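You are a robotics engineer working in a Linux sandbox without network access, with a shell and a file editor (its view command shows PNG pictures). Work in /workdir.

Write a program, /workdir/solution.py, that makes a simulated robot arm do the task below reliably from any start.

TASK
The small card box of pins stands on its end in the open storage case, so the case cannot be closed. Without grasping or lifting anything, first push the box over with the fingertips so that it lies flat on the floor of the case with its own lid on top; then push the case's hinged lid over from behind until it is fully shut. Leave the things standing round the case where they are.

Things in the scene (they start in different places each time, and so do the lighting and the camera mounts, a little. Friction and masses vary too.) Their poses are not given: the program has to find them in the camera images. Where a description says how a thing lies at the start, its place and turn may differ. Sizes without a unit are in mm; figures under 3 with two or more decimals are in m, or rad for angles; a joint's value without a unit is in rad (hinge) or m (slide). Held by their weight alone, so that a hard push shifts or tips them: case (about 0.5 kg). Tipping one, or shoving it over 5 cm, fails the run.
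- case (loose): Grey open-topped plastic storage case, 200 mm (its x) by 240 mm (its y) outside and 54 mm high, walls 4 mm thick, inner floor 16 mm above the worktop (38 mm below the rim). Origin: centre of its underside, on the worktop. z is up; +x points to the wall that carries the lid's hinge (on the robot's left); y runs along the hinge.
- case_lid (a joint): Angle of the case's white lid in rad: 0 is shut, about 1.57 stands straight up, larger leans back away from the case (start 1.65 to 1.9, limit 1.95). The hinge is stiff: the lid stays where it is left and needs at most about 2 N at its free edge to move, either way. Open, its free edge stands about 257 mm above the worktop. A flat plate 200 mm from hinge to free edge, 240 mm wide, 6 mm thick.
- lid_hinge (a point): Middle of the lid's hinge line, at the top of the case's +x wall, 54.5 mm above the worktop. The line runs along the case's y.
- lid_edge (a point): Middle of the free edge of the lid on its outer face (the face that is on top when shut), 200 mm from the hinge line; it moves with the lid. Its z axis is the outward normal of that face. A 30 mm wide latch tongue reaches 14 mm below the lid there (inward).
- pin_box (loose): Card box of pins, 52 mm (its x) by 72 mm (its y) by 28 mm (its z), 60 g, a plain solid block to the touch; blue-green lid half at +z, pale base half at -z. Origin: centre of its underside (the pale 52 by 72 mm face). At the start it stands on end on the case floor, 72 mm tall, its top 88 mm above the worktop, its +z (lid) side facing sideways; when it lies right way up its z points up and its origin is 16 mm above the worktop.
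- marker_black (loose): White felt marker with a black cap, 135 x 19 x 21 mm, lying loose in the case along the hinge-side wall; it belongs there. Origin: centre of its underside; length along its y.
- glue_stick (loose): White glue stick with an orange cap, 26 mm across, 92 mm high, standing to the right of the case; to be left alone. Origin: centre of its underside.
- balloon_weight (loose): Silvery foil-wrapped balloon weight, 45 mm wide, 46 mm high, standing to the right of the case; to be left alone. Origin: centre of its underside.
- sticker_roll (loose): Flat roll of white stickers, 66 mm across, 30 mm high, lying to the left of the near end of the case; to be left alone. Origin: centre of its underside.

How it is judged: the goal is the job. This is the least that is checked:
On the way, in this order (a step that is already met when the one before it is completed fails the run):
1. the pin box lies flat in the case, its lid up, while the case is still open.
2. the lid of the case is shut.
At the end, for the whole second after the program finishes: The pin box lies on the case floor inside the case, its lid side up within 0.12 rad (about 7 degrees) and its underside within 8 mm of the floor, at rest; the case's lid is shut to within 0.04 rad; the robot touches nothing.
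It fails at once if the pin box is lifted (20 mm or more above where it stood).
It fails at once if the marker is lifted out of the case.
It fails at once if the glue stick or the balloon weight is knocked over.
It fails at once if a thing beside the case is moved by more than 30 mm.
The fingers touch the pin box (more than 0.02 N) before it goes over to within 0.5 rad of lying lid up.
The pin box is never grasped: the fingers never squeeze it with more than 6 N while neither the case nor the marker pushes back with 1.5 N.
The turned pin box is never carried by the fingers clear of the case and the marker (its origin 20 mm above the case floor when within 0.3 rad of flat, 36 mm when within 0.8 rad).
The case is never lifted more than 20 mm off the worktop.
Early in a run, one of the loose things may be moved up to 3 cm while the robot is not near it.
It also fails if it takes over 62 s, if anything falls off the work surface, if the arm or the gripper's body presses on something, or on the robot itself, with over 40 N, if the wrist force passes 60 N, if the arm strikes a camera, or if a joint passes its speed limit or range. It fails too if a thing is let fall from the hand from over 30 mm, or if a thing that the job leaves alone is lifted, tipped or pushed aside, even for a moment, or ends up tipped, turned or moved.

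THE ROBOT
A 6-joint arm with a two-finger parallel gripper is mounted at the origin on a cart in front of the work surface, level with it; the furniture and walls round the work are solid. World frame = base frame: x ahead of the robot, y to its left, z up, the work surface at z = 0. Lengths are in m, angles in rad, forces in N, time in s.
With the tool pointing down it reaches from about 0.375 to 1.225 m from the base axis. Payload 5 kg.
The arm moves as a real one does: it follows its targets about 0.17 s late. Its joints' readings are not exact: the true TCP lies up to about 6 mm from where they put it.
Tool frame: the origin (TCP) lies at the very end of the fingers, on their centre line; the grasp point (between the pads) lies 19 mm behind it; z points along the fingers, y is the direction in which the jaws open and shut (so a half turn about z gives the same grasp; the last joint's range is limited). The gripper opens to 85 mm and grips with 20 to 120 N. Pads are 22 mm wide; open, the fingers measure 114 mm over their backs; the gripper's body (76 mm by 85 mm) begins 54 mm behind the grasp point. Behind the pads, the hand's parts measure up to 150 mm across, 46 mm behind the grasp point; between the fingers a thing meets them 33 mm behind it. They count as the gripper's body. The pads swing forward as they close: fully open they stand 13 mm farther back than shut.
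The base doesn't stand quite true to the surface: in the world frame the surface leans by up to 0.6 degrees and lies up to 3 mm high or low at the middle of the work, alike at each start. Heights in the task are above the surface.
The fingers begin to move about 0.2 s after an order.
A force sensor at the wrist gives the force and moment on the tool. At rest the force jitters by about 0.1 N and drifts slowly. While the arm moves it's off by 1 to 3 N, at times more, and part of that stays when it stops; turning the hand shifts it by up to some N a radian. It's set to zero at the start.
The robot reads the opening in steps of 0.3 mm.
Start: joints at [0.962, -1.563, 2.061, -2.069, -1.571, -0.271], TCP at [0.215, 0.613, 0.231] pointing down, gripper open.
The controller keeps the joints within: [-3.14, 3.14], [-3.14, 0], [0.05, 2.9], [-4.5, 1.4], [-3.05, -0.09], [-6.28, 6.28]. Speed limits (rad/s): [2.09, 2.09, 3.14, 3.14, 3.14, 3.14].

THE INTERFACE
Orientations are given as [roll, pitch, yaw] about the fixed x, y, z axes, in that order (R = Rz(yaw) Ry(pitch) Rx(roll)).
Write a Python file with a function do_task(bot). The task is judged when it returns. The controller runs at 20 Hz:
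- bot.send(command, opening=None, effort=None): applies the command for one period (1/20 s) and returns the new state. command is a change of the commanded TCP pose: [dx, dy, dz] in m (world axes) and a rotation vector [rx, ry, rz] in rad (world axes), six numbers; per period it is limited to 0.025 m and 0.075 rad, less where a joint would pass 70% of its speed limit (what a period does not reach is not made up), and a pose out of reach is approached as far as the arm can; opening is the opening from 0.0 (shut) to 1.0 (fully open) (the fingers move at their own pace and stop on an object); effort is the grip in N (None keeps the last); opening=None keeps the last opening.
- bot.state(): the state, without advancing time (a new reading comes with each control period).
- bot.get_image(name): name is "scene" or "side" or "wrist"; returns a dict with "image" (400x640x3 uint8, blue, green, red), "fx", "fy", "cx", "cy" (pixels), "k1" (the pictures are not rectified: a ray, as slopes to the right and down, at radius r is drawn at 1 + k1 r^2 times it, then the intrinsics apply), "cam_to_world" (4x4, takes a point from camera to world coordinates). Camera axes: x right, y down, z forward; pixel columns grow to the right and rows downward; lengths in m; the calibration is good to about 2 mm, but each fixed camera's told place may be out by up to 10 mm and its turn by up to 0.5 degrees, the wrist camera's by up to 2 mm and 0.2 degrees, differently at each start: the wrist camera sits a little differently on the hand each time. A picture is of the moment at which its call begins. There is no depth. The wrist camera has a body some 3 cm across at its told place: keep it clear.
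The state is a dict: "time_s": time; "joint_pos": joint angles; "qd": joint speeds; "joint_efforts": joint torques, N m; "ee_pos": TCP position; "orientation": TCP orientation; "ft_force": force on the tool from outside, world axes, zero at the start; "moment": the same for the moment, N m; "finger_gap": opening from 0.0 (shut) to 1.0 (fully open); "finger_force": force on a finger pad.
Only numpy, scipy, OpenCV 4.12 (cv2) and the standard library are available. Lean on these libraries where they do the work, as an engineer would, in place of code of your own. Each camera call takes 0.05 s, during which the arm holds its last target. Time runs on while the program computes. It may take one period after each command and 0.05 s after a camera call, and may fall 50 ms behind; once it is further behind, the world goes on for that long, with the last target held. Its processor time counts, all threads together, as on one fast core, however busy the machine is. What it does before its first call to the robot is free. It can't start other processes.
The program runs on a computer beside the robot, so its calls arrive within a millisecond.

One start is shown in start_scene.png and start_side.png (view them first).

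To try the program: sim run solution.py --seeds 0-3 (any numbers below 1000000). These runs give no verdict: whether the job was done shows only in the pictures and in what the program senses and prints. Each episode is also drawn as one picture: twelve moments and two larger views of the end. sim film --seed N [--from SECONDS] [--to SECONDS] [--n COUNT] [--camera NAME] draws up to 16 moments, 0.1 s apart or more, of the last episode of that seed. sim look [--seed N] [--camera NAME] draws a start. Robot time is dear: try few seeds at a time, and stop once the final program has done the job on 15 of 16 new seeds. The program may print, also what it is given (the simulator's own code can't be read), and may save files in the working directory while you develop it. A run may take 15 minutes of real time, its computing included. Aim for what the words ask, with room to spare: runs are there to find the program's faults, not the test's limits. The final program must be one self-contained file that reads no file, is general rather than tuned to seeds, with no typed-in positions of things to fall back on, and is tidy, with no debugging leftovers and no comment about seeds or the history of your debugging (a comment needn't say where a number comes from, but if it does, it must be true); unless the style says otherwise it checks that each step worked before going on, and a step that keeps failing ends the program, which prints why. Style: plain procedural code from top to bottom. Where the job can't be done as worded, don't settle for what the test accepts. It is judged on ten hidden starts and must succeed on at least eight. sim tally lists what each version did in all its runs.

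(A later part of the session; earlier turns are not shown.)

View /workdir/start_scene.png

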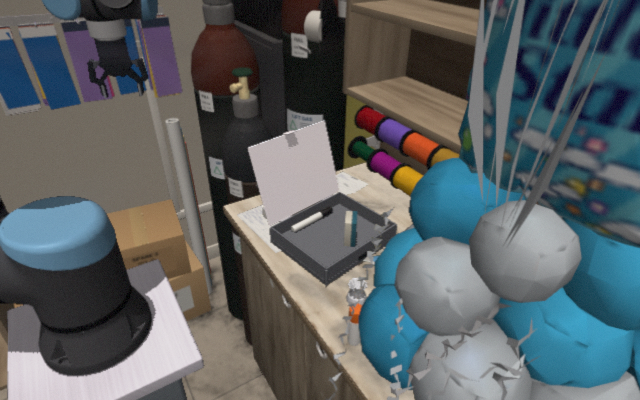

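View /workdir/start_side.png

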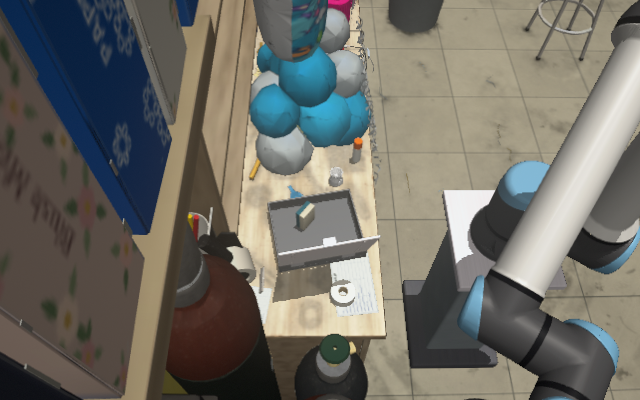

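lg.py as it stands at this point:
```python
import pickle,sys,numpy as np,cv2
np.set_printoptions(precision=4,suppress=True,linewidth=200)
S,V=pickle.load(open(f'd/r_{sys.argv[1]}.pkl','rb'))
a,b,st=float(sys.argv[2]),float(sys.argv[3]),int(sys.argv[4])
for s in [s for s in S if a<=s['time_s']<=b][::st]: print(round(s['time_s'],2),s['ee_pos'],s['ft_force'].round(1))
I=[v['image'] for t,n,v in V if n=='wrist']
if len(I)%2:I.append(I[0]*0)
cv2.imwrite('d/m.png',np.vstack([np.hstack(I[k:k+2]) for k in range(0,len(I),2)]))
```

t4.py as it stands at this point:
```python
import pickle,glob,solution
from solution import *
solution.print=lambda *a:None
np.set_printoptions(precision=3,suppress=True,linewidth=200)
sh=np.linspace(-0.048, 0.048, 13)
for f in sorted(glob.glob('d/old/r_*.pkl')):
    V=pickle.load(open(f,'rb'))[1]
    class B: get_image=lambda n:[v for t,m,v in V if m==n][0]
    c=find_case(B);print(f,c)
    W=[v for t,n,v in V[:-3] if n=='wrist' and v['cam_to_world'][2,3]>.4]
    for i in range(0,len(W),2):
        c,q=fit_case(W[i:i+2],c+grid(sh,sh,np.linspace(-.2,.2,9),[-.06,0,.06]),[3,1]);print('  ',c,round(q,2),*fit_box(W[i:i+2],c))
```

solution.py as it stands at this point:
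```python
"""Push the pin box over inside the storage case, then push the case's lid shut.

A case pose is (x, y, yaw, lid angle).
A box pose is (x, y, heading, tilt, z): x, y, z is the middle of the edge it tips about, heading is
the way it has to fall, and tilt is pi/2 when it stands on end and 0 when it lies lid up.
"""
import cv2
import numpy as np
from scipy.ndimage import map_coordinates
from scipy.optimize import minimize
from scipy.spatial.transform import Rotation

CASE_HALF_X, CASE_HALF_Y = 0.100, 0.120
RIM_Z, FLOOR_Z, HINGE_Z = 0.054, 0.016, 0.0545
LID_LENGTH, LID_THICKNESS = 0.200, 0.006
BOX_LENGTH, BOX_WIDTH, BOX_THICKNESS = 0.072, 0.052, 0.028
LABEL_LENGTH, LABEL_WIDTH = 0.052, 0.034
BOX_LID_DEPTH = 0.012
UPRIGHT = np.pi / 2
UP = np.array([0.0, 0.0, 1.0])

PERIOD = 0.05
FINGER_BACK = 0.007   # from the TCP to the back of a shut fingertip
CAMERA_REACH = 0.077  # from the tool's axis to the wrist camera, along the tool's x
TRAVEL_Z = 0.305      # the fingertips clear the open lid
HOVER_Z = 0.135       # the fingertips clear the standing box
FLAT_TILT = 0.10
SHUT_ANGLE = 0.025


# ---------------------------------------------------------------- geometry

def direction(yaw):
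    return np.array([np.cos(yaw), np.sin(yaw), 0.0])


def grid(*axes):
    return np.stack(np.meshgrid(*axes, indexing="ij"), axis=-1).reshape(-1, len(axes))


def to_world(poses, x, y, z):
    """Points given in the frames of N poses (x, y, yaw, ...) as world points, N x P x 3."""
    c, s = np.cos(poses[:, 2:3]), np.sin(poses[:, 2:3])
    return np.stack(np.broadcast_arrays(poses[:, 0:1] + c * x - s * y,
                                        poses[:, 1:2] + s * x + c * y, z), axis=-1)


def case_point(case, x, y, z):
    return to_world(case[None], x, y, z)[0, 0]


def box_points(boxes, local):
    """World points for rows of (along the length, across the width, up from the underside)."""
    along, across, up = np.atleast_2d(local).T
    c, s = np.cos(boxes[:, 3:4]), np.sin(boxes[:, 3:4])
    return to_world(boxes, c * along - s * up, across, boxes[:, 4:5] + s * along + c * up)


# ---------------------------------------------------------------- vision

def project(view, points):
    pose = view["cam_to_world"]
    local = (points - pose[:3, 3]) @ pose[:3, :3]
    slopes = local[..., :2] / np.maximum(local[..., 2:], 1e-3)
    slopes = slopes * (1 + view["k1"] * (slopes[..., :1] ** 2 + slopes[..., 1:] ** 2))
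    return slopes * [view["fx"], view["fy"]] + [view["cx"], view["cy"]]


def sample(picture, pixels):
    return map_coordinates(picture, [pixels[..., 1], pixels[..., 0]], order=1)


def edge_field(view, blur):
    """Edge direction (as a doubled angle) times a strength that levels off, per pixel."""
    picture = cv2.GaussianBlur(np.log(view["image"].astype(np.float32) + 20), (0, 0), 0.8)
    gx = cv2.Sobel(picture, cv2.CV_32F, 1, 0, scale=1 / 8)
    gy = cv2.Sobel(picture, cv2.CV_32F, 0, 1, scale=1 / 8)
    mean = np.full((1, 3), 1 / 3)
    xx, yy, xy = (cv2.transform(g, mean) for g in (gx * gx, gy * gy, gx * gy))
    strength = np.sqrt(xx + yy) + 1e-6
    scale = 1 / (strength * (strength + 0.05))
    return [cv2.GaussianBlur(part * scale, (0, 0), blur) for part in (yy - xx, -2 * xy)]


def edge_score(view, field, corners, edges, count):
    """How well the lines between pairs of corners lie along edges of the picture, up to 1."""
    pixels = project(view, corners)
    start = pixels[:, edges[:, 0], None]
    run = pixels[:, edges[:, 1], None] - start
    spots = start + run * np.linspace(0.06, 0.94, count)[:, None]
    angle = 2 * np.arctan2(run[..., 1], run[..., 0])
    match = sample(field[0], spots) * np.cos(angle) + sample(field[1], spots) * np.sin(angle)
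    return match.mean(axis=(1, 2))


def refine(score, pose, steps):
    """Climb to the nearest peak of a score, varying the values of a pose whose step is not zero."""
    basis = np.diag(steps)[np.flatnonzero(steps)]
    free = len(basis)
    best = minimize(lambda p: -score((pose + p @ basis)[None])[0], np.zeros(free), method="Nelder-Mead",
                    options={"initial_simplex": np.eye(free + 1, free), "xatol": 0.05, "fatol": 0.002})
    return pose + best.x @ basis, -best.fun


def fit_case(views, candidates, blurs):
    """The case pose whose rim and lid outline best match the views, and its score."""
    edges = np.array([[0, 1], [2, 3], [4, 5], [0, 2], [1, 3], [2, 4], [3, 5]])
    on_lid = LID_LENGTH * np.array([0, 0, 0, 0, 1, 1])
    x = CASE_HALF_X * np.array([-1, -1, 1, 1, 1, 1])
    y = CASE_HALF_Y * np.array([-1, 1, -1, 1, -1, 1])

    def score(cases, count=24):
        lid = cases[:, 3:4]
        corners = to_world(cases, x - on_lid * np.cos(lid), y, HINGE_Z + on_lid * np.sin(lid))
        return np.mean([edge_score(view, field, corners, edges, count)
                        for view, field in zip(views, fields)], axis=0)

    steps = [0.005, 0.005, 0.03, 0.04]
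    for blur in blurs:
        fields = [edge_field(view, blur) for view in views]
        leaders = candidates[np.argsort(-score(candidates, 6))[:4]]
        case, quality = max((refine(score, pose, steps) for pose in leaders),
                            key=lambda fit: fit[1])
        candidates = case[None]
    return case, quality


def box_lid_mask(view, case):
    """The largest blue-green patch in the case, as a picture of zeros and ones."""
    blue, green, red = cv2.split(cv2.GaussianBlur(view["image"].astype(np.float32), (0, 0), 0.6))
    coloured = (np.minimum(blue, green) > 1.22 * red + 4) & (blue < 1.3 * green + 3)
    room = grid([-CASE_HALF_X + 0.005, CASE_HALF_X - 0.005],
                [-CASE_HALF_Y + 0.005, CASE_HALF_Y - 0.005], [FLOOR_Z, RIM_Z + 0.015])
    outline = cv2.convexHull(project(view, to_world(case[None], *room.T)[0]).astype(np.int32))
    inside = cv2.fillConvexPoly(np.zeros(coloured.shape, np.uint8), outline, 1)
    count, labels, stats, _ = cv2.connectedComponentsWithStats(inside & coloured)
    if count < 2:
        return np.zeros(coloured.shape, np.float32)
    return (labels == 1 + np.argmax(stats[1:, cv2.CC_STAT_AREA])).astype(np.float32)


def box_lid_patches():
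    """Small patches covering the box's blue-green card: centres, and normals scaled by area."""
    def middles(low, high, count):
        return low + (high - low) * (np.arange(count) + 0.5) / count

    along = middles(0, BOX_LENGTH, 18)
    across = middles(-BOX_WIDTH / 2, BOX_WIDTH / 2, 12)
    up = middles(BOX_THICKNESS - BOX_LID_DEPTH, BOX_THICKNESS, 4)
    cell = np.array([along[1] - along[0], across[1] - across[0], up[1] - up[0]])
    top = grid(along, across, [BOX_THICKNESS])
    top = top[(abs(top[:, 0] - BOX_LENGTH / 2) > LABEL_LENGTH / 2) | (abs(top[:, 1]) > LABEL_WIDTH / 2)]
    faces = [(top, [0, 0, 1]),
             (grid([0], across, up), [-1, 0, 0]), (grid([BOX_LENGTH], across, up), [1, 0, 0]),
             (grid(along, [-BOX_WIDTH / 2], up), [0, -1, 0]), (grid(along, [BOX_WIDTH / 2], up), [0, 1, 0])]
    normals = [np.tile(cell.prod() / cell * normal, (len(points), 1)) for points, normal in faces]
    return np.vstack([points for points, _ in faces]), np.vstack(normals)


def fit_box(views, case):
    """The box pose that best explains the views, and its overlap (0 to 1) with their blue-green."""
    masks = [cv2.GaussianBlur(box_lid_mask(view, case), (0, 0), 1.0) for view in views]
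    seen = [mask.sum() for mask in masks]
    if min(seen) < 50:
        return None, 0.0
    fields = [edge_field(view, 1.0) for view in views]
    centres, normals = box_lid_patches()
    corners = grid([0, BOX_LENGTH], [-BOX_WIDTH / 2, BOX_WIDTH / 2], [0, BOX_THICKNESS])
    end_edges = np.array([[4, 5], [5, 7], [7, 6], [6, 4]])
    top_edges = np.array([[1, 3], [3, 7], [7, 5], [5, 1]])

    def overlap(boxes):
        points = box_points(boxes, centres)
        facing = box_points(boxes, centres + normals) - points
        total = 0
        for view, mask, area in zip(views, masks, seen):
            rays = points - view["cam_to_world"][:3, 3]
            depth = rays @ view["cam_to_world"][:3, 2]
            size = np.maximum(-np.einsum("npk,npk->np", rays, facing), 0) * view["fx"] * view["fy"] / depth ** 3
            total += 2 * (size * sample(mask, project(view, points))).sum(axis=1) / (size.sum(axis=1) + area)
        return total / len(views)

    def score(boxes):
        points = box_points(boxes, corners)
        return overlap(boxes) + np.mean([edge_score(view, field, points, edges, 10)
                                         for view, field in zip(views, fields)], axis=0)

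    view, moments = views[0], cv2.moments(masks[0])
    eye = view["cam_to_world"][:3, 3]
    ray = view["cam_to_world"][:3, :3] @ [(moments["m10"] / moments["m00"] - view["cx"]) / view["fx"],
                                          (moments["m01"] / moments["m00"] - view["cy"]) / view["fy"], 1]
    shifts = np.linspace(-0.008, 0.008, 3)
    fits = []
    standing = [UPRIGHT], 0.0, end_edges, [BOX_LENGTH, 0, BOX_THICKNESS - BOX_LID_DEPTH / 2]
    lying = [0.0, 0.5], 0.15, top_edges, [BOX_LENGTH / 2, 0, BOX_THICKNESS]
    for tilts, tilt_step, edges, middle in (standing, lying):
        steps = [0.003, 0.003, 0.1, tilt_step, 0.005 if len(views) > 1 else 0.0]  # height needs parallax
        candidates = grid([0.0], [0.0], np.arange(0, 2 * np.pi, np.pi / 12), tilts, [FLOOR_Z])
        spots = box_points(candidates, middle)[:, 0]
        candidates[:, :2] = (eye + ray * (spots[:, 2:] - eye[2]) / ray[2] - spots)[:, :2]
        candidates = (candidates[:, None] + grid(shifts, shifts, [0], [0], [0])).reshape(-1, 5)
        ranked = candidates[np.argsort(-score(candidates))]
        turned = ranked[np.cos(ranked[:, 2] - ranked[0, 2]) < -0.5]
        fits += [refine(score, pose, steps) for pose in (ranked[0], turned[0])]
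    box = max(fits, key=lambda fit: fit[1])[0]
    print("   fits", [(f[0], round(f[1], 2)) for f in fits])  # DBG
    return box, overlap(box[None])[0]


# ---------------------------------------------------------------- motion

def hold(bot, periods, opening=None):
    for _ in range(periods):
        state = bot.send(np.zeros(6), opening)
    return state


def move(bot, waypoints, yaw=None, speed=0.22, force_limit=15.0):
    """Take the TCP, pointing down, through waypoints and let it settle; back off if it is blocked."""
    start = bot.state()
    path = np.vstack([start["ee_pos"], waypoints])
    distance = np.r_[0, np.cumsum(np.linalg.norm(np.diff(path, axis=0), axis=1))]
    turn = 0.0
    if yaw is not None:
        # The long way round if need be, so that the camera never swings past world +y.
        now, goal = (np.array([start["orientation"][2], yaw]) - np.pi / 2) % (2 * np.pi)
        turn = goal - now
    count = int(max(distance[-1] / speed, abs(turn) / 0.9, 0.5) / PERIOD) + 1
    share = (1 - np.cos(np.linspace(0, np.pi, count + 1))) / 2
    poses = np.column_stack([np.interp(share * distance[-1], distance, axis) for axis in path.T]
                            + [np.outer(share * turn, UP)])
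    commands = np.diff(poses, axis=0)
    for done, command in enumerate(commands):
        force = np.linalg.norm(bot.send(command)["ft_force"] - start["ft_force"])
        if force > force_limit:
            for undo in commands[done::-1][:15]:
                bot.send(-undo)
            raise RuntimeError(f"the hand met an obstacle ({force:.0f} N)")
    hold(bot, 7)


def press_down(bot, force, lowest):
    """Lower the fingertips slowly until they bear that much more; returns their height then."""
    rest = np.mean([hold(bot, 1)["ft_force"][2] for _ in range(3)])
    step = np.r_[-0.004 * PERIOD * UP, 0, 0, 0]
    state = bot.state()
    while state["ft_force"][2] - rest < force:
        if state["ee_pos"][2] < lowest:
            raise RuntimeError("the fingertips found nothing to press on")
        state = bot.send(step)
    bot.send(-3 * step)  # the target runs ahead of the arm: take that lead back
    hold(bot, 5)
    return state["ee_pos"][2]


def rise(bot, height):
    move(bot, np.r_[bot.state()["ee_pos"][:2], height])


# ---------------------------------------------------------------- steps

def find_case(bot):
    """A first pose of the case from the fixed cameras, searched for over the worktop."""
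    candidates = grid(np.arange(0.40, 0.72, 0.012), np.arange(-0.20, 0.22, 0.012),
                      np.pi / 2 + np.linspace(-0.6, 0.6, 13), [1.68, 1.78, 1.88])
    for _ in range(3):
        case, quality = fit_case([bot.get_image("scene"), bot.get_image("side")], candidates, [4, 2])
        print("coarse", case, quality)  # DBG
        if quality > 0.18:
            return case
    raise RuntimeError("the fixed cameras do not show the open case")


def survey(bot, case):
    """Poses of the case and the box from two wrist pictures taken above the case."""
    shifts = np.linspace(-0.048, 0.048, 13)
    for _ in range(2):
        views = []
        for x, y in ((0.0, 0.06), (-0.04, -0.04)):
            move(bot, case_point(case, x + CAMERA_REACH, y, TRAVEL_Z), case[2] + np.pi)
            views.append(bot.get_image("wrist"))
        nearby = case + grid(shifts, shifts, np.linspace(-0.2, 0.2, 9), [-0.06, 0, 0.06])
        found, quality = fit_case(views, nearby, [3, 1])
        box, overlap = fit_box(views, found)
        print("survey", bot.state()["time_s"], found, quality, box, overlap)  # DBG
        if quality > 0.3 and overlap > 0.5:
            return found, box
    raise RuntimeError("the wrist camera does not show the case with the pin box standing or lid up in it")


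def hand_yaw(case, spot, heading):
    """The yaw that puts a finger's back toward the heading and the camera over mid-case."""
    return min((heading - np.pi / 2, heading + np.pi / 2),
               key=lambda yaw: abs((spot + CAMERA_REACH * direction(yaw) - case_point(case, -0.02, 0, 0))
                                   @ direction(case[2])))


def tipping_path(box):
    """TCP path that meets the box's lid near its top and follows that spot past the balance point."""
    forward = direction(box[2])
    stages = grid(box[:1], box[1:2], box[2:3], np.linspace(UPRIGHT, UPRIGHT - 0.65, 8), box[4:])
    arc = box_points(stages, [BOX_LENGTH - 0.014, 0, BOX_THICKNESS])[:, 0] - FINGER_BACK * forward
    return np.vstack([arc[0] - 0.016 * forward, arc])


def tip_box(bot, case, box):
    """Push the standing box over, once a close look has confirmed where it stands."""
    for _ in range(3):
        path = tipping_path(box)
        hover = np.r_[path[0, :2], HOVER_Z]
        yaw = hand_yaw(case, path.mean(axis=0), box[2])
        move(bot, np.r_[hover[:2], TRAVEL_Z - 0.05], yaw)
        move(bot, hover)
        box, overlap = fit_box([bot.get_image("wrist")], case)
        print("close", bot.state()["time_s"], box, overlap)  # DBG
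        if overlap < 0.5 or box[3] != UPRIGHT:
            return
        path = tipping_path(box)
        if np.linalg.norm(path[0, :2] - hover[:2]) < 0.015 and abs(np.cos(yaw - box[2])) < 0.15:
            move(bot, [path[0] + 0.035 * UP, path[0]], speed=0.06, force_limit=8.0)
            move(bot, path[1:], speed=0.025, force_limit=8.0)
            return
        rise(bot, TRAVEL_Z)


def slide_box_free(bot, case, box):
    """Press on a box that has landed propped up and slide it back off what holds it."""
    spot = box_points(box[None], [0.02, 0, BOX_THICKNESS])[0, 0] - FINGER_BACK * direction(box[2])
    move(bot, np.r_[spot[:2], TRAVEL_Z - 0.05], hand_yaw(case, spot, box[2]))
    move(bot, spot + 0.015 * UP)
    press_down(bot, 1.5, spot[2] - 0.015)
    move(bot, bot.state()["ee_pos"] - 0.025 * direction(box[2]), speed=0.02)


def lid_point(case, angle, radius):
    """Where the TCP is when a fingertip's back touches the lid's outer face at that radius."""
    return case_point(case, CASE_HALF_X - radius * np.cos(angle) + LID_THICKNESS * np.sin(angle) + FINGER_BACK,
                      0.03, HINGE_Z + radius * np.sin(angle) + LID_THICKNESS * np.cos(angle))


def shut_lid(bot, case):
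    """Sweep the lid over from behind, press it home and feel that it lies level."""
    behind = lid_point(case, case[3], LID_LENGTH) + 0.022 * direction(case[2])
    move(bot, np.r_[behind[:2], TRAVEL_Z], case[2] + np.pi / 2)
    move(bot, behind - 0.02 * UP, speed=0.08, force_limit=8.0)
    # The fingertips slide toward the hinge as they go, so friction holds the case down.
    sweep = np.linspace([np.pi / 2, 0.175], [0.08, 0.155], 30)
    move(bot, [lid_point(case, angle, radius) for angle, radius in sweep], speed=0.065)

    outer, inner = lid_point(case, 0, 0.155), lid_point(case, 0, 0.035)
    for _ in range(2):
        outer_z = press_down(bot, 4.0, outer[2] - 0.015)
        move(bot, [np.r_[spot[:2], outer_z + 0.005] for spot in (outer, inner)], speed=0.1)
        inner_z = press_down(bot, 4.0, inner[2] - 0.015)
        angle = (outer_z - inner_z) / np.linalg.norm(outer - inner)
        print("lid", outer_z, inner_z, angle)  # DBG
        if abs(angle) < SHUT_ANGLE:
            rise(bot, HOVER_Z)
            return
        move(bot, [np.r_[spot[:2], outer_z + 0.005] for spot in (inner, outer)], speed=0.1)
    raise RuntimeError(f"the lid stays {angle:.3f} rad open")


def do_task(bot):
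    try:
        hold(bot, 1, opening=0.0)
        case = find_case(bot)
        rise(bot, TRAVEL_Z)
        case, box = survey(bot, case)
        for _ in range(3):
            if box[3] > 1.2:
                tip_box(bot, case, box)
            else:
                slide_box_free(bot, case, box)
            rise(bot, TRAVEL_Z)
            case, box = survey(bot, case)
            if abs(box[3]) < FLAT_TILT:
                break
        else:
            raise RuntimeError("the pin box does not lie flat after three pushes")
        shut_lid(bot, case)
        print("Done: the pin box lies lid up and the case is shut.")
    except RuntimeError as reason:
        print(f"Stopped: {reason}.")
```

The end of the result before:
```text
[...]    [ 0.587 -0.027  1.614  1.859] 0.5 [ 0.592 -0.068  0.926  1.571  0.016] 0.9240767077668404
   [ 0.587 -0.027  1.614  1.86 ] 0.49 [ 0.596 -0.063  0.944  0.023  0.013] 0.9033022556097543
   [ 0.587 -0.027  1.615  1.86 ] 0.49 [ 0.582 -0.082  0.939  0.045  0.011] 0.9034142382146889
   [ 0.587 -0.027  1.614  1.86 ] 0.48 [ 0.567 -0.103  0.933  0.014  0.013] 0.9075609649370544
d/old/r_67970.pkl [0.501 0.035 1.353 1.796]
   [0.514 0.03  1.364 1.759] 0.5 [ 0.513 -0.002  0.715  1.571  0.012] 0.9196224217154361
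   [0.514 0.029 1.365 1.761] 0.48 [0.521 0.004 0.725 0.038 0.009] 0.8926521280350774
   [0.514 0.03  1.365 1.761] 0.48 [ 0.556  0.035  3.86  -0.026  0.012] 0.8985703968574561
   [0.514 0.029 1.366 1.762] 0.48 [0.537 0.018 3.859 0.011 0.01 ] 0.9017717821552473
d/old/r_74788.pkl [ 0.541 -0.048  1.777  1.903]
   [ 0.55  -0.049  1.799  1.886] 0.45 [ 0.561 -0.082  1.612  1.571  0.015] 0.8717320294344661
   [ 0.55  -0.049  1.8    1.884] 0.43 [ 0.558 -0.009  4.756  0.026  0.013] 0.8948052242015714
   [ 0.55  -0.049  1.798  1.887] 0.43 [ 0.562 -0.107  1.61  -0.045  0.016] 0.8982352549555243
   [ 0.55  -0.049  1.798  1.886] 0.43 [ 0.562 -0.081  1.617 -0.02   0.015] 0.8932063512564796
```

```bash
cd /workdir; python3 - <<'E'
s=open('solution.py').read()
a='    print("   fits", [(f[0], round(f[1], 2)) for f in fits])  # DBG\n'
assert a in s
s=s.replace(a,'''    print("   fits", [round(f[1], 2) for f in fits])  # DBG
    if box[3] < 0:  # describe a lying box from its lower end
        x, y, z = box_points(box[None], [BOX_LENGTH, 0, 0])[0, 0]
        box = np.array([x, y, box[2] + np.pi, -box[3], z])
''')
open('solution.py','w').write(s)
t=s.replace('''        case, box = survey(bot, case)
        for _ in range(3):''','''        case, box = survey(bot, case)
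        p=box_points(box[None],[0.047,0,0.014])[0,0]
        hold(bot,1,0.85); move(bot,[p+0.2*UP,p+0.06*UP],box[2]+np.pi); move(bot,p)
        bot.send(np.zeros(6),0.5,20); hold(bot,12)
        move(bot,p+0.028*direction(case[2])+0.001*UP,speed=0.05,force_limit=30); hold(bot,14,0.85); move(bot,p+0.22*UP); hold(bot,1,0.0)
        case, box = survey(bot, case)
        for _ in range(3):''')
open('dev2.py','w').write(t+open('wrap.txt').read())
E
cat solution.py wrap.txt > dev.py; sim run dev.py --seeds 1; sim run dev2.py --seeds 0; python3 lg.py 56892 0 0 1
```

View /workdir/d/m.png

```text
seed 1: ran (37.02 s, 1.22 s of it while the program computed)
  peaks (forces smoothed over 0.04 s; joint_speed as a share of its limit): {'wrist_N': 12.6, 'joint_speed': 0.5}
  printed:
    coarse [ 0.541 -0.048  1.777  1.903] 0.42492125088395294
       fits [1.4, 1.09, 0.46, 0.39]
    survey 6.2583 [ 0.549 -0.049  1.797  1.887] 0.45325891508448934 [ 0.561 -0.082  1.609  1.571  0.014] 0.8701078815339947
       fits [1.21, 1.12, 0.39, 0.39]
    close 9.5917 [ 0.557 -0.085  1.615  1.571  0.016] 0.8367128949234305
       fits [0.65, 0.64, 1.47, 1.47]
    survey 18.7167 [ 0.55  -0.049  1.799  1.89 ] 0.4404475695772059 [ 0.558 -0.009  4.756  0.008  0.014] 0.8888158993546722
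    lid 0.060985961967640424 0.06119445178784324 -0.0017374151683567881
    Done: the pin box lies lid up and the case is shut.
    log 74788
seed 1 drawn, picture: /workdir/pics/film_13_1.png
1 run
seed 0: ran (44.33 s, 1.62 s of it while the program computed)
  peaks (forces smoothed over 0.04 s; joint_speed as a share of its limit): {'wrist_N': 13.55, 'joint_speed': 0.52}
  printed:
    coarse [0.509 0.012 1.284 1.829] 0.3494421043193967
       fits [1.38, 1.09, 0.3, 1.2]
    survey 6.7833 [0.518 0.001 1.329 1.81 ] 0.5239651091711002 [ 0.493 -0.017  1.788  1.571  0.014] 0.9331652388523455
       fits [1.38, 1.18, 0.4, 0.43]
    survey 15.1833 [0.519 0.001 1.332 1.81 ] 0.503878694034672 [0.5   0.011 1.807 1.571 0.012] 0.9167148407573026
       fits [1.47, 0.96, 0.58, 0.46]
    close 17.825 [0.499 0.01  1.806 1.571 0.016] 0.9454352387375079
       fits [0.73, 0.59, 1.5, 1.5]
    survey 26.225 [0.519 0.001 1.333 1.809] 0.5070865024308951 [0.48  0.078 4.796 0.036 0.011] 0.8983290761036268
    lid 0.061312899899572004 0.06108324356656422 0.0019138027750648563
    Done: the pin box lies lid up and the case is shut.
    log 56892
seed 0 drawn, picture: /workdir/pics/film_14_0.png
1 run
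```

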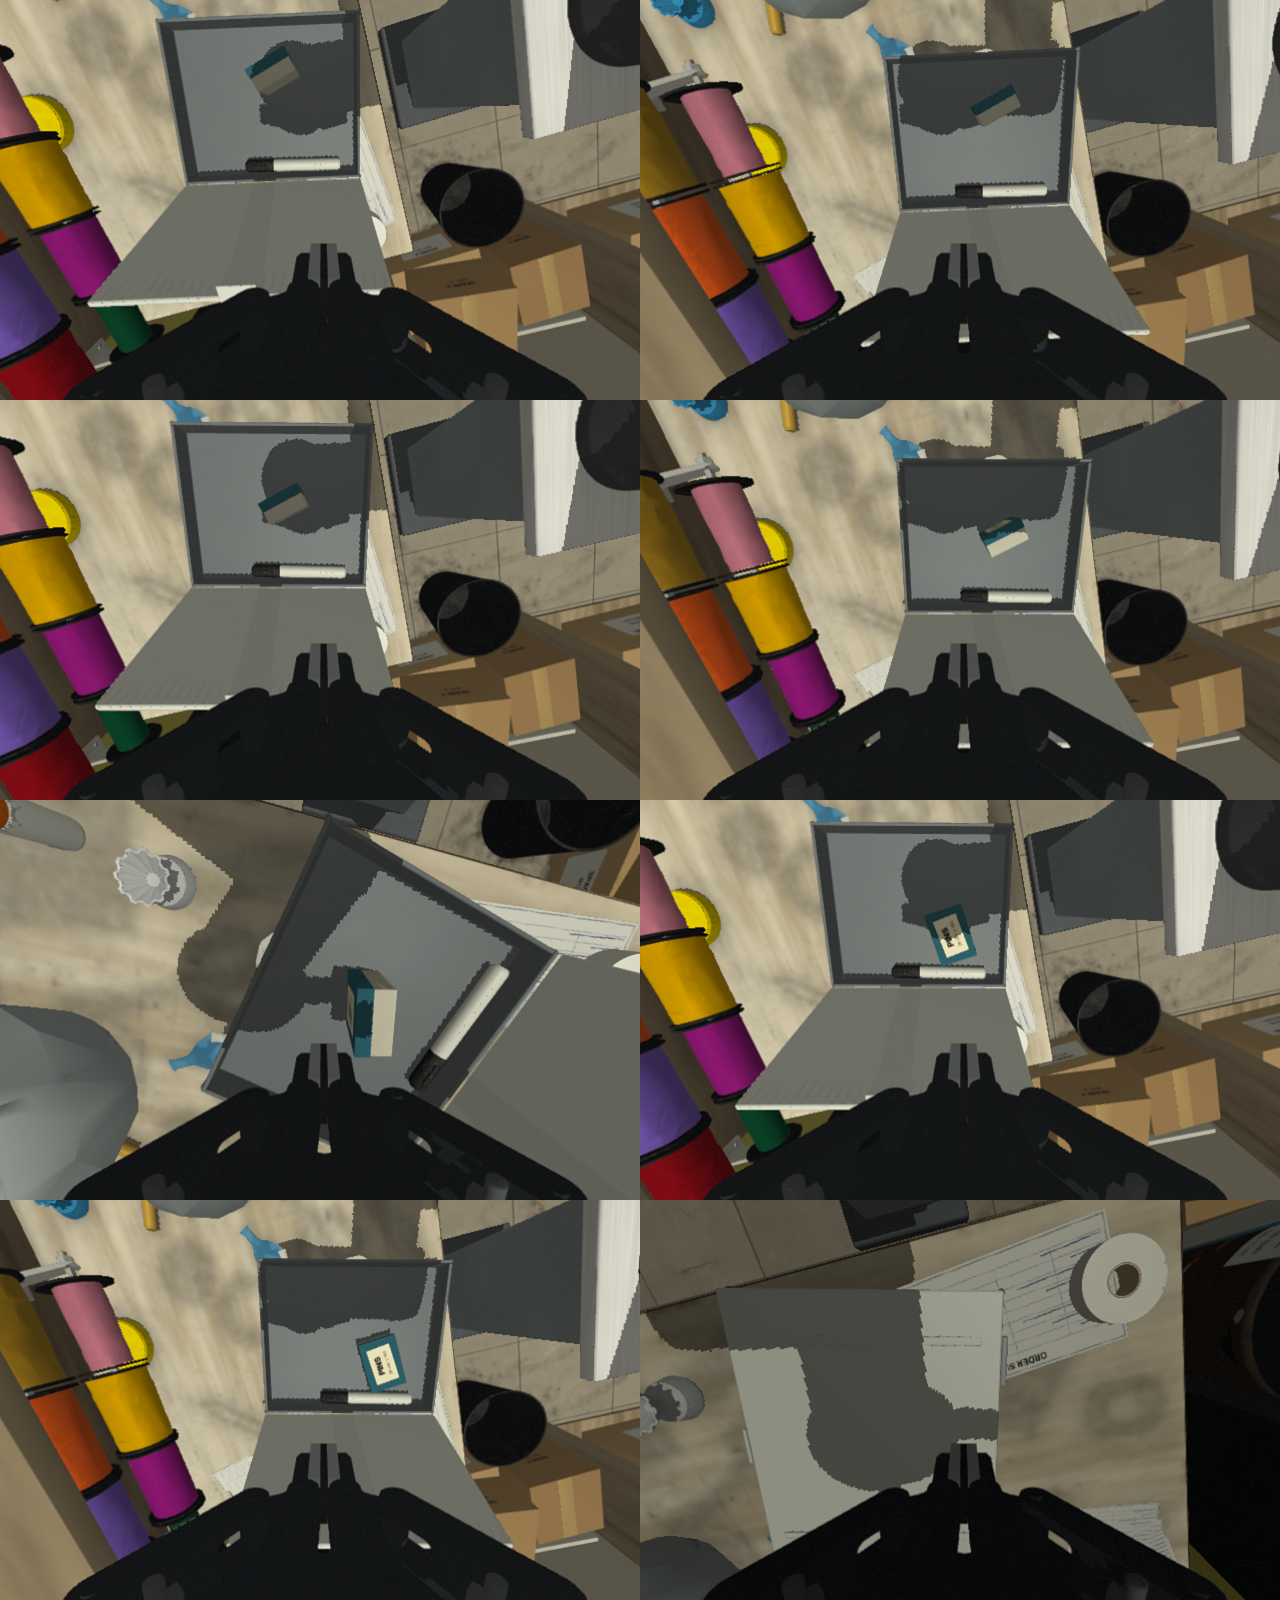

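```bash
cd /workdir; sed -i 's/p+0.028\*direction/p+0.043*direction/' dev2.py; sim run dev2.py --seeds 0; python3 - <<'E'
import pickle
from solution import *
W=[v for t,n,v in pickle.load(open('d/r_74788.pkl','rb'))[1] if n=='wrist']
m=box_lid_mask(W[2],np.array([ 0.549,-0.049,1.797,1.887]))
a=np.hstack([W[2]['image'][120:300,200:400],cv2.cvtColor(np.uint8(m*255),cv2.COLOR_GRAY2BGR)[120:300,200:400]])
print(W[2]['image'][175:265:8,285])
W=[v for t,n,v in pickle.load(open('d/r_56892.pkl','rb'))[1] if n=='wrist']
b=np.hstack([W[6]['image'][50:230,245:445],W[-2]['image'][50:230,245:445]])
cv2.imwrite('d/m.png',cv2.resize(np.vstack([a,b]),None,fx=2.5,fy=2.5))
E
```

View /workdir/d/m.png

```text
seed 0: ran (53.03 s, 2.23 s of it while the program computed)
  peaks (forces smoothed over 0.04 s; joint_speed as a share of its limit): {'wrist_N': 5.14, 'joint_speed': 0.52}
  printed:
    coarse [0.509 0.012 1.284 1.829] 0.3494421043193967
       fits [1.38, 1.09, 0.3, 1.2]
    survey 6.7833 [0.518 0.001 1.329 1.81 ] 0.5239651091711002 [ 0.493 -0.017  1.788  1.571  0.014] 0.9331652388523455
       fits [1.39, 1.19, 0.41, 0.38]
    survey 15.4583 [0.519 0.001 1.332 1.81 ] 0.5040318533683488 [0.504 0.025 1.8   1.571 0.013] 0.9123239144174217
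       fits [1.48, 0.97, 0.44, 0.36]
    close 18.0917 [0.503 0.024 1.804 1.571 0.016] 0.9431103968018582
       fits [0.73, 0.58, 1.49, 1.5]
    survey 26.475 [0.519 0.001 1.332 1.809] 0.5097398341630945 [0.494 0.022 8.093 0.201 0.014] 0.8924960889674981
       fits [0.72, 0.75, 1.5, 1.5]
    survey 38.875 [0.519 0.001 1.332 1.809] 0.5066717430294845 [0.491 0.019 8.023 0.146 0.016] 0.8924636236981724
       fits [0.72, 0.73, 1.5, 1.5]
    survey 51.5833 [0.519 0.001 1.332 1.81 ] 0.5046251115916904 [0.49  0.017 7.982 0.219 0.014] 0.8940732108835158
    Stopped: the pin box does not lie flat after three pushes.
    log 56892
seed 0 drawn, picture: /workdir/pics/film_15_0.png
1 run
[[125 161 182]
 [124 163 186]
 [133 177 201]
 [131 173 198]
 [133 177 200]
 [122 164 190]
 [129 170 193]
 [120 158 180]
 [111 144 163]
 [165 150  98]
 [145 182 204]
 [142 183 206]]
```

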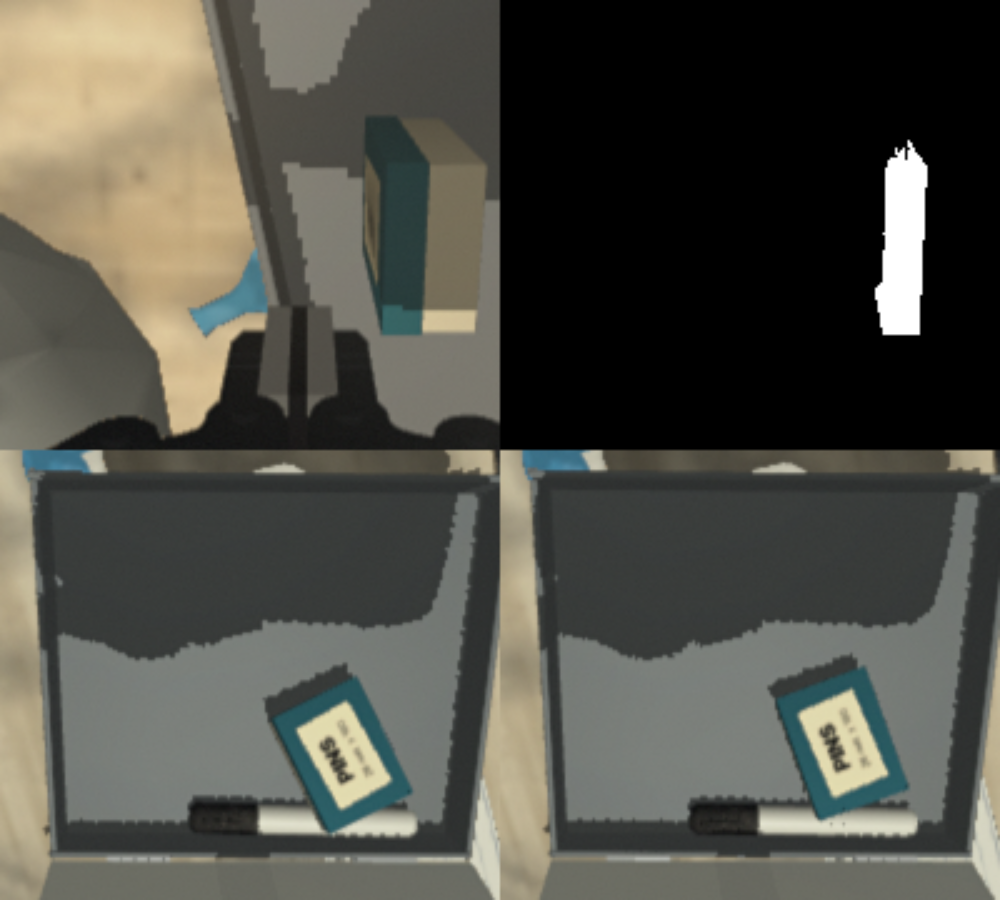

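```bash
cd /workdir; cp d/r_56892.pkl d/old/r_prop.pkl; python3 - <<'E'
s=open('solution.py').read()
def R(a,b):
    global s
    assert a in s,a
    s=s.replace(a,b)
def F(name,nxt,body):
    global s
    s=s[:s.index("def "+name)]+body+"\n\n"+s[s.index("def "+nxt):]
F("box_lid_mask","box_lid_patches",'''def box_lid_mask(view, case):
    """The largest blue-green patch in the case, as a picture of zeros and ones."""
    picture = cv2.GaussianBlur(view["image"].astype(np.float32), (0, 0), 0.6)
    room = grid([-CASE_HALF_X + 0.005, CASE_HALF_X - 0.005],
                [-CASE_HALF_Y + 0.005, CASE_HALF_Y - 0.005], [FLOOR_Z, RIM_Z + 0.015])
    outline = cv2.convexHull(project(view, to_world(case[None], *room.T)[0]).astype(np.int32))
    inside = cv2.fillConvexPoly(np.zeros(picture.shape[:2], np.uint8), outline, 1)
    grey = np.median(picture[inside > 0], axis=0)  # the grey case gives the colour of the light
    blue, green, red = cv2.split(picture * (grey.mean() / grey))
    coloured = (np.minimum(blue, green) > 1.2 * red + 3) & (blue < 1.3 * green + 3)
    count, labels, stats, _ = cv2.connectedComponentsWithStats(inside & coloured)
    if count < 2:
        return np.zeros(inside.shape, np.float32)
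    return (labels == 1 + np.argmax(stats[1:, cv2.CC_STAT_AREA])).astype(np.float32)
''')
R("    box = max(fits, key=lambda fit: fit[1])[0]\n","    possible = [(pose, value) for pose, value in fits if pose[3] == UPRIGHT or abs(pose[3]) < BALANCE_TILT]\n    box = max(possible, key=lambda fit: fit[1])[0]\n")
R("UPRIGHT = np.pi / 2\n","UPRIGHT = np.pi / 2\nBALANCE_TILT = np.arctan2(BOX_LENGTH, BOX_THICKNESS)  # any steeper, the box falls back on its end\n")
F("tip_box","lid_point",'''def tip_box(bot, case, box):
    """Push the standing box over, unless a close look shows that it is not where it was seen."""
    planned = tipping_path(box)
    move(bot, np.r_[planned[0, :2], TRAVEL_Z - 0.03], hand_yaw(case, planned.mean(axis=0), box[2]))
    move(bot, np.r_[planned[0, :2], HOVER_Z])
    box, overlap = fit_box([bot.get_image("wrist")], case)
    print("close", bot.state()["time_s"], box, overlap)  # DBG
    if overlap < 0.5 or box[3] != UPRIGHT:
        return
    path = tipping_path(box)
    if np.linalg.norm(path - planned, axis=1).max() > 0.012:
        return
    move(bot, [path[0] + 0.035 * UP, path[0]], speed=0.06, force_limit=10.0)
    move(bot, path[1:], speed=0.025, force_limit=10.0)


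def slide_box_free(bot, case, box):
    """Rest the fingertips on a box that has landed propped up and slide it back off its prop."""
    back = -direction(box[2])
    spot = box_points(box[None], [0.02, 0, BOX_THICKNESS])[0, 0] + FINGER_BACK * back
    move(bot, np.r_[spot[:2], TRAVEL_Z - 0.03], hand_yaw(case, spot, box[2]))
    move(bot, spot + 0.010 * UP)
    rest = resting_force(bot)
    load = slid = 0.0
    for _ in range(int(8 / PERIOD)):
        slide = 0.012 * PERIOD if load > 1.5 else 0.0
        sink = np.clip(0.0012 * (3.0 - load), -0.004, 0.004) * PERIOD
        load = bot.send(np.r_[slide * back - sink * UP, 0, 0, 0])["ft_force"][2] - rest
        slid += slide
        if slid > BOX_THICKNESS:  # that much floor is free, because the box stood there
            break
    hold(bot, 4)


def lies_flat(box, floor_z):
    underside = box_points(box[None], [BOX_LENGTH / 2, 0, 0])[0, 0]
    return box[3] < FLAT_TILT and underside[2] - floor_z < 0.005
''')
R('''def press_down(''','''def resting_force(bot):
    return np.mean([hold(bot, 1)["ft_force"][2] for _ in range(3)])


def press_down(''')
R('''    rest = np.mean([hold(bot, 1)["ft_force"][2] for _ in range(3)])
    step''','''    rest = resting_force(bot)
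    step''')
R("box[3] > 1.2","box[3] == UPRIGHT")
R("if abs(box[3]) < FLAT_TILT:","if lies_flat(box, floor_z):")
R("        case, box = survey(bot, case)\n        for _","        case, box = survey(bot, case)\n        floor_z = box[4]\n        for _")
R("speed=0.08, force_limit=8.0","speed=0.07, force_limit=10.0")
open('solution.py','w').write(s)
t=s.replace('''        floor_z = box[4]
''','''        p=box_points(box[None],[0.047,0,0.014])[0,0]
        hold(bot,1,0.85); move(bot,[p+0.2*UP,p+0.06*UP],box[2]+np.pi); move(bot,p)
        bot.send(np.zeros(6),0.5,20); hold(bot,12)
        move(bot,p+0.043*direction(case[2])+0.001*UP,speed=0.05,force_limit=30); hold(bot,14,0.85); move(bot,p+0.22*UP); hold(bot,1,0.0)
        case, box = survey(bot, case)
        floor_z = box[4]
''')
open('dev2.py','w').write(t+open('wrap.txt').read())
E
sed -i 's/^solution.print=.*//' t4.py; cat >> t4.py <<'E'
    for t,n,v in V[:-3]:
        if n=='wrist' and v['cam_to_world'][2,3]<.4: print('  close',*fit_box([v],c))
E
python3 t4.py | sed 's/np.float64//g' && sim run dev2.py --seeds 0
```

```text
coarse [0.518 0.032 1.361 1.737] 0.2910416537261905
d/old/r_50966.pkl [0.518 0.032 1.361 1.737]
   fits [(1.41), (1.08), (0.38), (0.31)]
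   [0.522 0.012 1.364 1.732] 0.56 [ 0.505 -0.014  0.475  1.571  0.016] 0.9271082528223076
   fits [(0.64), (0.68), (1.46), (1.46)]
   [0.522 0.011 1.367 1.731] 0.54 [0.569 0.019 3.622 0.046 0.011] 0.9037290480718907
   fits [(1.47), (1.19), (0.4), (0.4)]
  close [ 0.505 -0.016  0.478  1.571  0.016] 0.9446012366156474
coarse [0.509 0.012 1.284 1.829] 0.3494421043193967
d/old/r_56892.pkl [0.509 0.012 1.284 1.829]
   fits [(1.38), (1.09), (1.07), (1.19)]
   [0.518 0.001 1.329 1.81 ] 0.52 [ 0.493 -0.017  1.789  1.571  0.013] 0.9317126780127065
   fits [(0.74), (0.6), (1.52), (1.52)]
   [0.519 0.001 1.332 1.807] 0.51 [0.477 0.054 4.928 0.033 0.011] 0.8981378057464815
   fits [(1.46), (1.18), (0.43), (0.46)]
  close [ 0.491 -0.019  1.788  1.571  0.016] 0.9471184793084776
coarse [ 0.578 -0.029  1.619  1.906] 0.39344454939168183
d/old/r_61841.pkl [ 0.578 -0.029  1.619  1.906]
   fits [(1.46), (1.13), (1.38), (0.34)]
   [ 0.587 -0.027  1.614  1.859] 0.5 [ 0.592 -0.068  0.925  1.571  0.016] 0.9270020392800867
   fits [(0.67), (0.66), (1.57), (1.57)]
   [ 0.587 -0.027  1.614  1.86 ] 0.49 [ 0.596 -0.063  7.228  0.008  0.014] 0.9017718415865152
   fits [(0.69), (0.67), (1.57), (1.57)]
   [ 0.587 -0.027  1.615  1.86 ] 0.49 [ 0.623 -0.026  4.076  0.043  0.012] 0.9031018937120581
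   fits [(0.68), (0.66), (1.58), (1.58)]
   [ 0.587 -0.027  1.614  1.86 ] 0.48 [ 0.567 -0.103  7.216  0.021  0.013] 0.9051439610115861
   fits [(1.33), (1.13), (0.43), (0.46)]
  close [ 0.588 -0.067  0.94   1.571  0.016] 0.9413773144237387
coarse [0.501 0.035 1.353 1.796] 0.4396581303081843
d/old/r_67970.pkl [0.501 0.035 1.353 1.796]
   fits [(1.43), (1.15), (0.37), (0.31)]
   [0.514 0.03  1.364 1.759] 0.5 [ 0.513 -0.002  0.714  1.571  0.012] 0.9262242410680074
   fits [(0.67), (0.67), (1.52), (1.52)]
   [0.514 0.029 1.365 1.761] 0.48 [0.52  0.004 7.008 0.03  0.01 ] 0.8909708745642682
   fits [(0.65), (0.65), (1.51), (1.51)]
   [0.514 0.03  1.365 1.761] 0.48 [0.555 0.034 3.862 0.006 0.011] 0.8978402486788503
   fits [(0.64), (0.59), (1.52), (1.52)]
   [0.514 0.029 1.366 1.762] 0.48 [0.537 0.018 3.859 0.007 0.01 ] 0.8999579225937928
   fits [(1.38), (1.15), (0.62), (0.48)]
  close [ 0.511 -0.     0.708  1.571  0.016] 0.9337645745432457
coarse [ 0.541 -0.048  1.777  1.903] 0.42492125088395294
d/old/r_74788.pkl [ 0.541 -0.048  1.777  1.903]
   fits [(1.43), (1.13), (0.68), (0.4)]
   [ 0.55  -0.049  1.799  1.886] 0.45 [ 0.561 -0.082  1.615  1.571  0.016] 0.9016042561522524
   fits [(0.66), (0.44), (1.48), (1.48)]
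   [ 0.55  -0.049  1.8    1.884] 0.43 [ 0.558 -0.01   4.756  0.029  0.014] 0.9000670847234409
   fits [(0.65), (0.45), (1.48), (1.48)]
   [ 0.55  -0.049  1.798  1.887] 0.43 [ 0.56  -0.034  4.75   0.033  0.014] 0.9022391867304396
   fits [(0.66), (0.45), (1.48), (1.48)]
   [ 0.55  -0.049  1.798  1.886] 0.43 [ 0.559 -0.01   4.755  0.026  0.014] 0.8988351510392227
   fits [(1.31), (1.18), (0.47), (0.63)]
  close [ 0.557 -0.085  1.627  1.571  0.016] 0.9340010717468259
coarse [0.509 0.012 1.284 1.829] 0.3494421043193967
d/old/r_prop.pkl [0.509 0.012 1.284 1.829]
   fits [(1.38), (1.09), (1.07), (1.19)]
   [0.518 0.001 1.329 1.81 ] 0.52 [ 0.493 -0.017  1.789  1.571  0.013] 0.9317126780127065
   fits [(1.39), (1.2), (0.55), (0.38)]
   [0.519 0.001 1.332 1.81 ] 0.5 [0.504 0.025 1.799 1.571 0.013] 0.9121889762912594
   fits [(0.73), (0.58), (1.51), (1.51)]
   [0.519 0.001 1.332 1.809] 0.51 [0.494 0.022 1.81  0.189 0.014] 0.8950317265619196
   fits [(0.72), (0.75), (1.5), (1.5)]
   [0.519 0.001 1.332 1.809] 0.51 [0.491 0.019 8.023 0.149 0.015] 0.8955555366140074
   fits [(0.72), (0.73), (1.5), (1.5)]
   [0.519 0.001 1.332 1.81 ] 0.5 [0.49  0.017 1.7   0.228 0.013] 0.8957161853567046
   fits [(1.48), (0.97), (0.44), (0.36)]
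  close [0.503 0.024 1.8   1.571 0.016] 0.941694546094812
seed 0: ran (59.24 s, 1.84 s of it while the program computed)
  peaks (forces smoothed over 0.04 s; joint_speed as a share of its limit): {'wrist_N': 13.17, 'joint_speed': 0.52}
  printed:
    coarse [0.509 0.012 1.284 1.829] 0.3494421043193967
       fits [1.38, 1.09, 1.07, 1.19]
    survey 6.7833 [0.518 0.001 1.329 1.81 ] 0.5239651091711002 [ 0.493 -0.017  1.789  1.571  0.013] 0.9317126780127065
       fits [1.39, 1.2, 0.41, 0.38]
    survey 15.4583 [0.519 0.001 1.332 1.811] 0.5041074546745365 [0.504 0.025 1.799 1.571 0.013] 0.9119969188814083
       fits [1.47, 0.97, 0.43, 0.35]
    close 18.1917 [0.503 0.024 1.8   1.571 0.016] 0.9418387073222408
       fits [0.73, 0.59, 1.5, 1.5]
    survey 26.5833 [0.519 0.001 1.331 1.81 ] 0.5093100426347293 [0.494 0.022 8.1   0.197 0.014] 0.8987511325204707
       fits [0.75, 0.6, 1.52, 1.51]
    survey 41.0417 [0.519 0.001 1.332 1.808] 0.5068036370125474 [0.487 0.067 4.885 0.079 0.011] 0.8987013809560562
    lid 0.06131346997737937 0.06113353908280207 0.0014994241214774662
    Done: the pin box lies lid up and the case is shut.
    log 56892
seed 0 drawn, picture: /workdir/pics/film_16_0.png
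1 run
```

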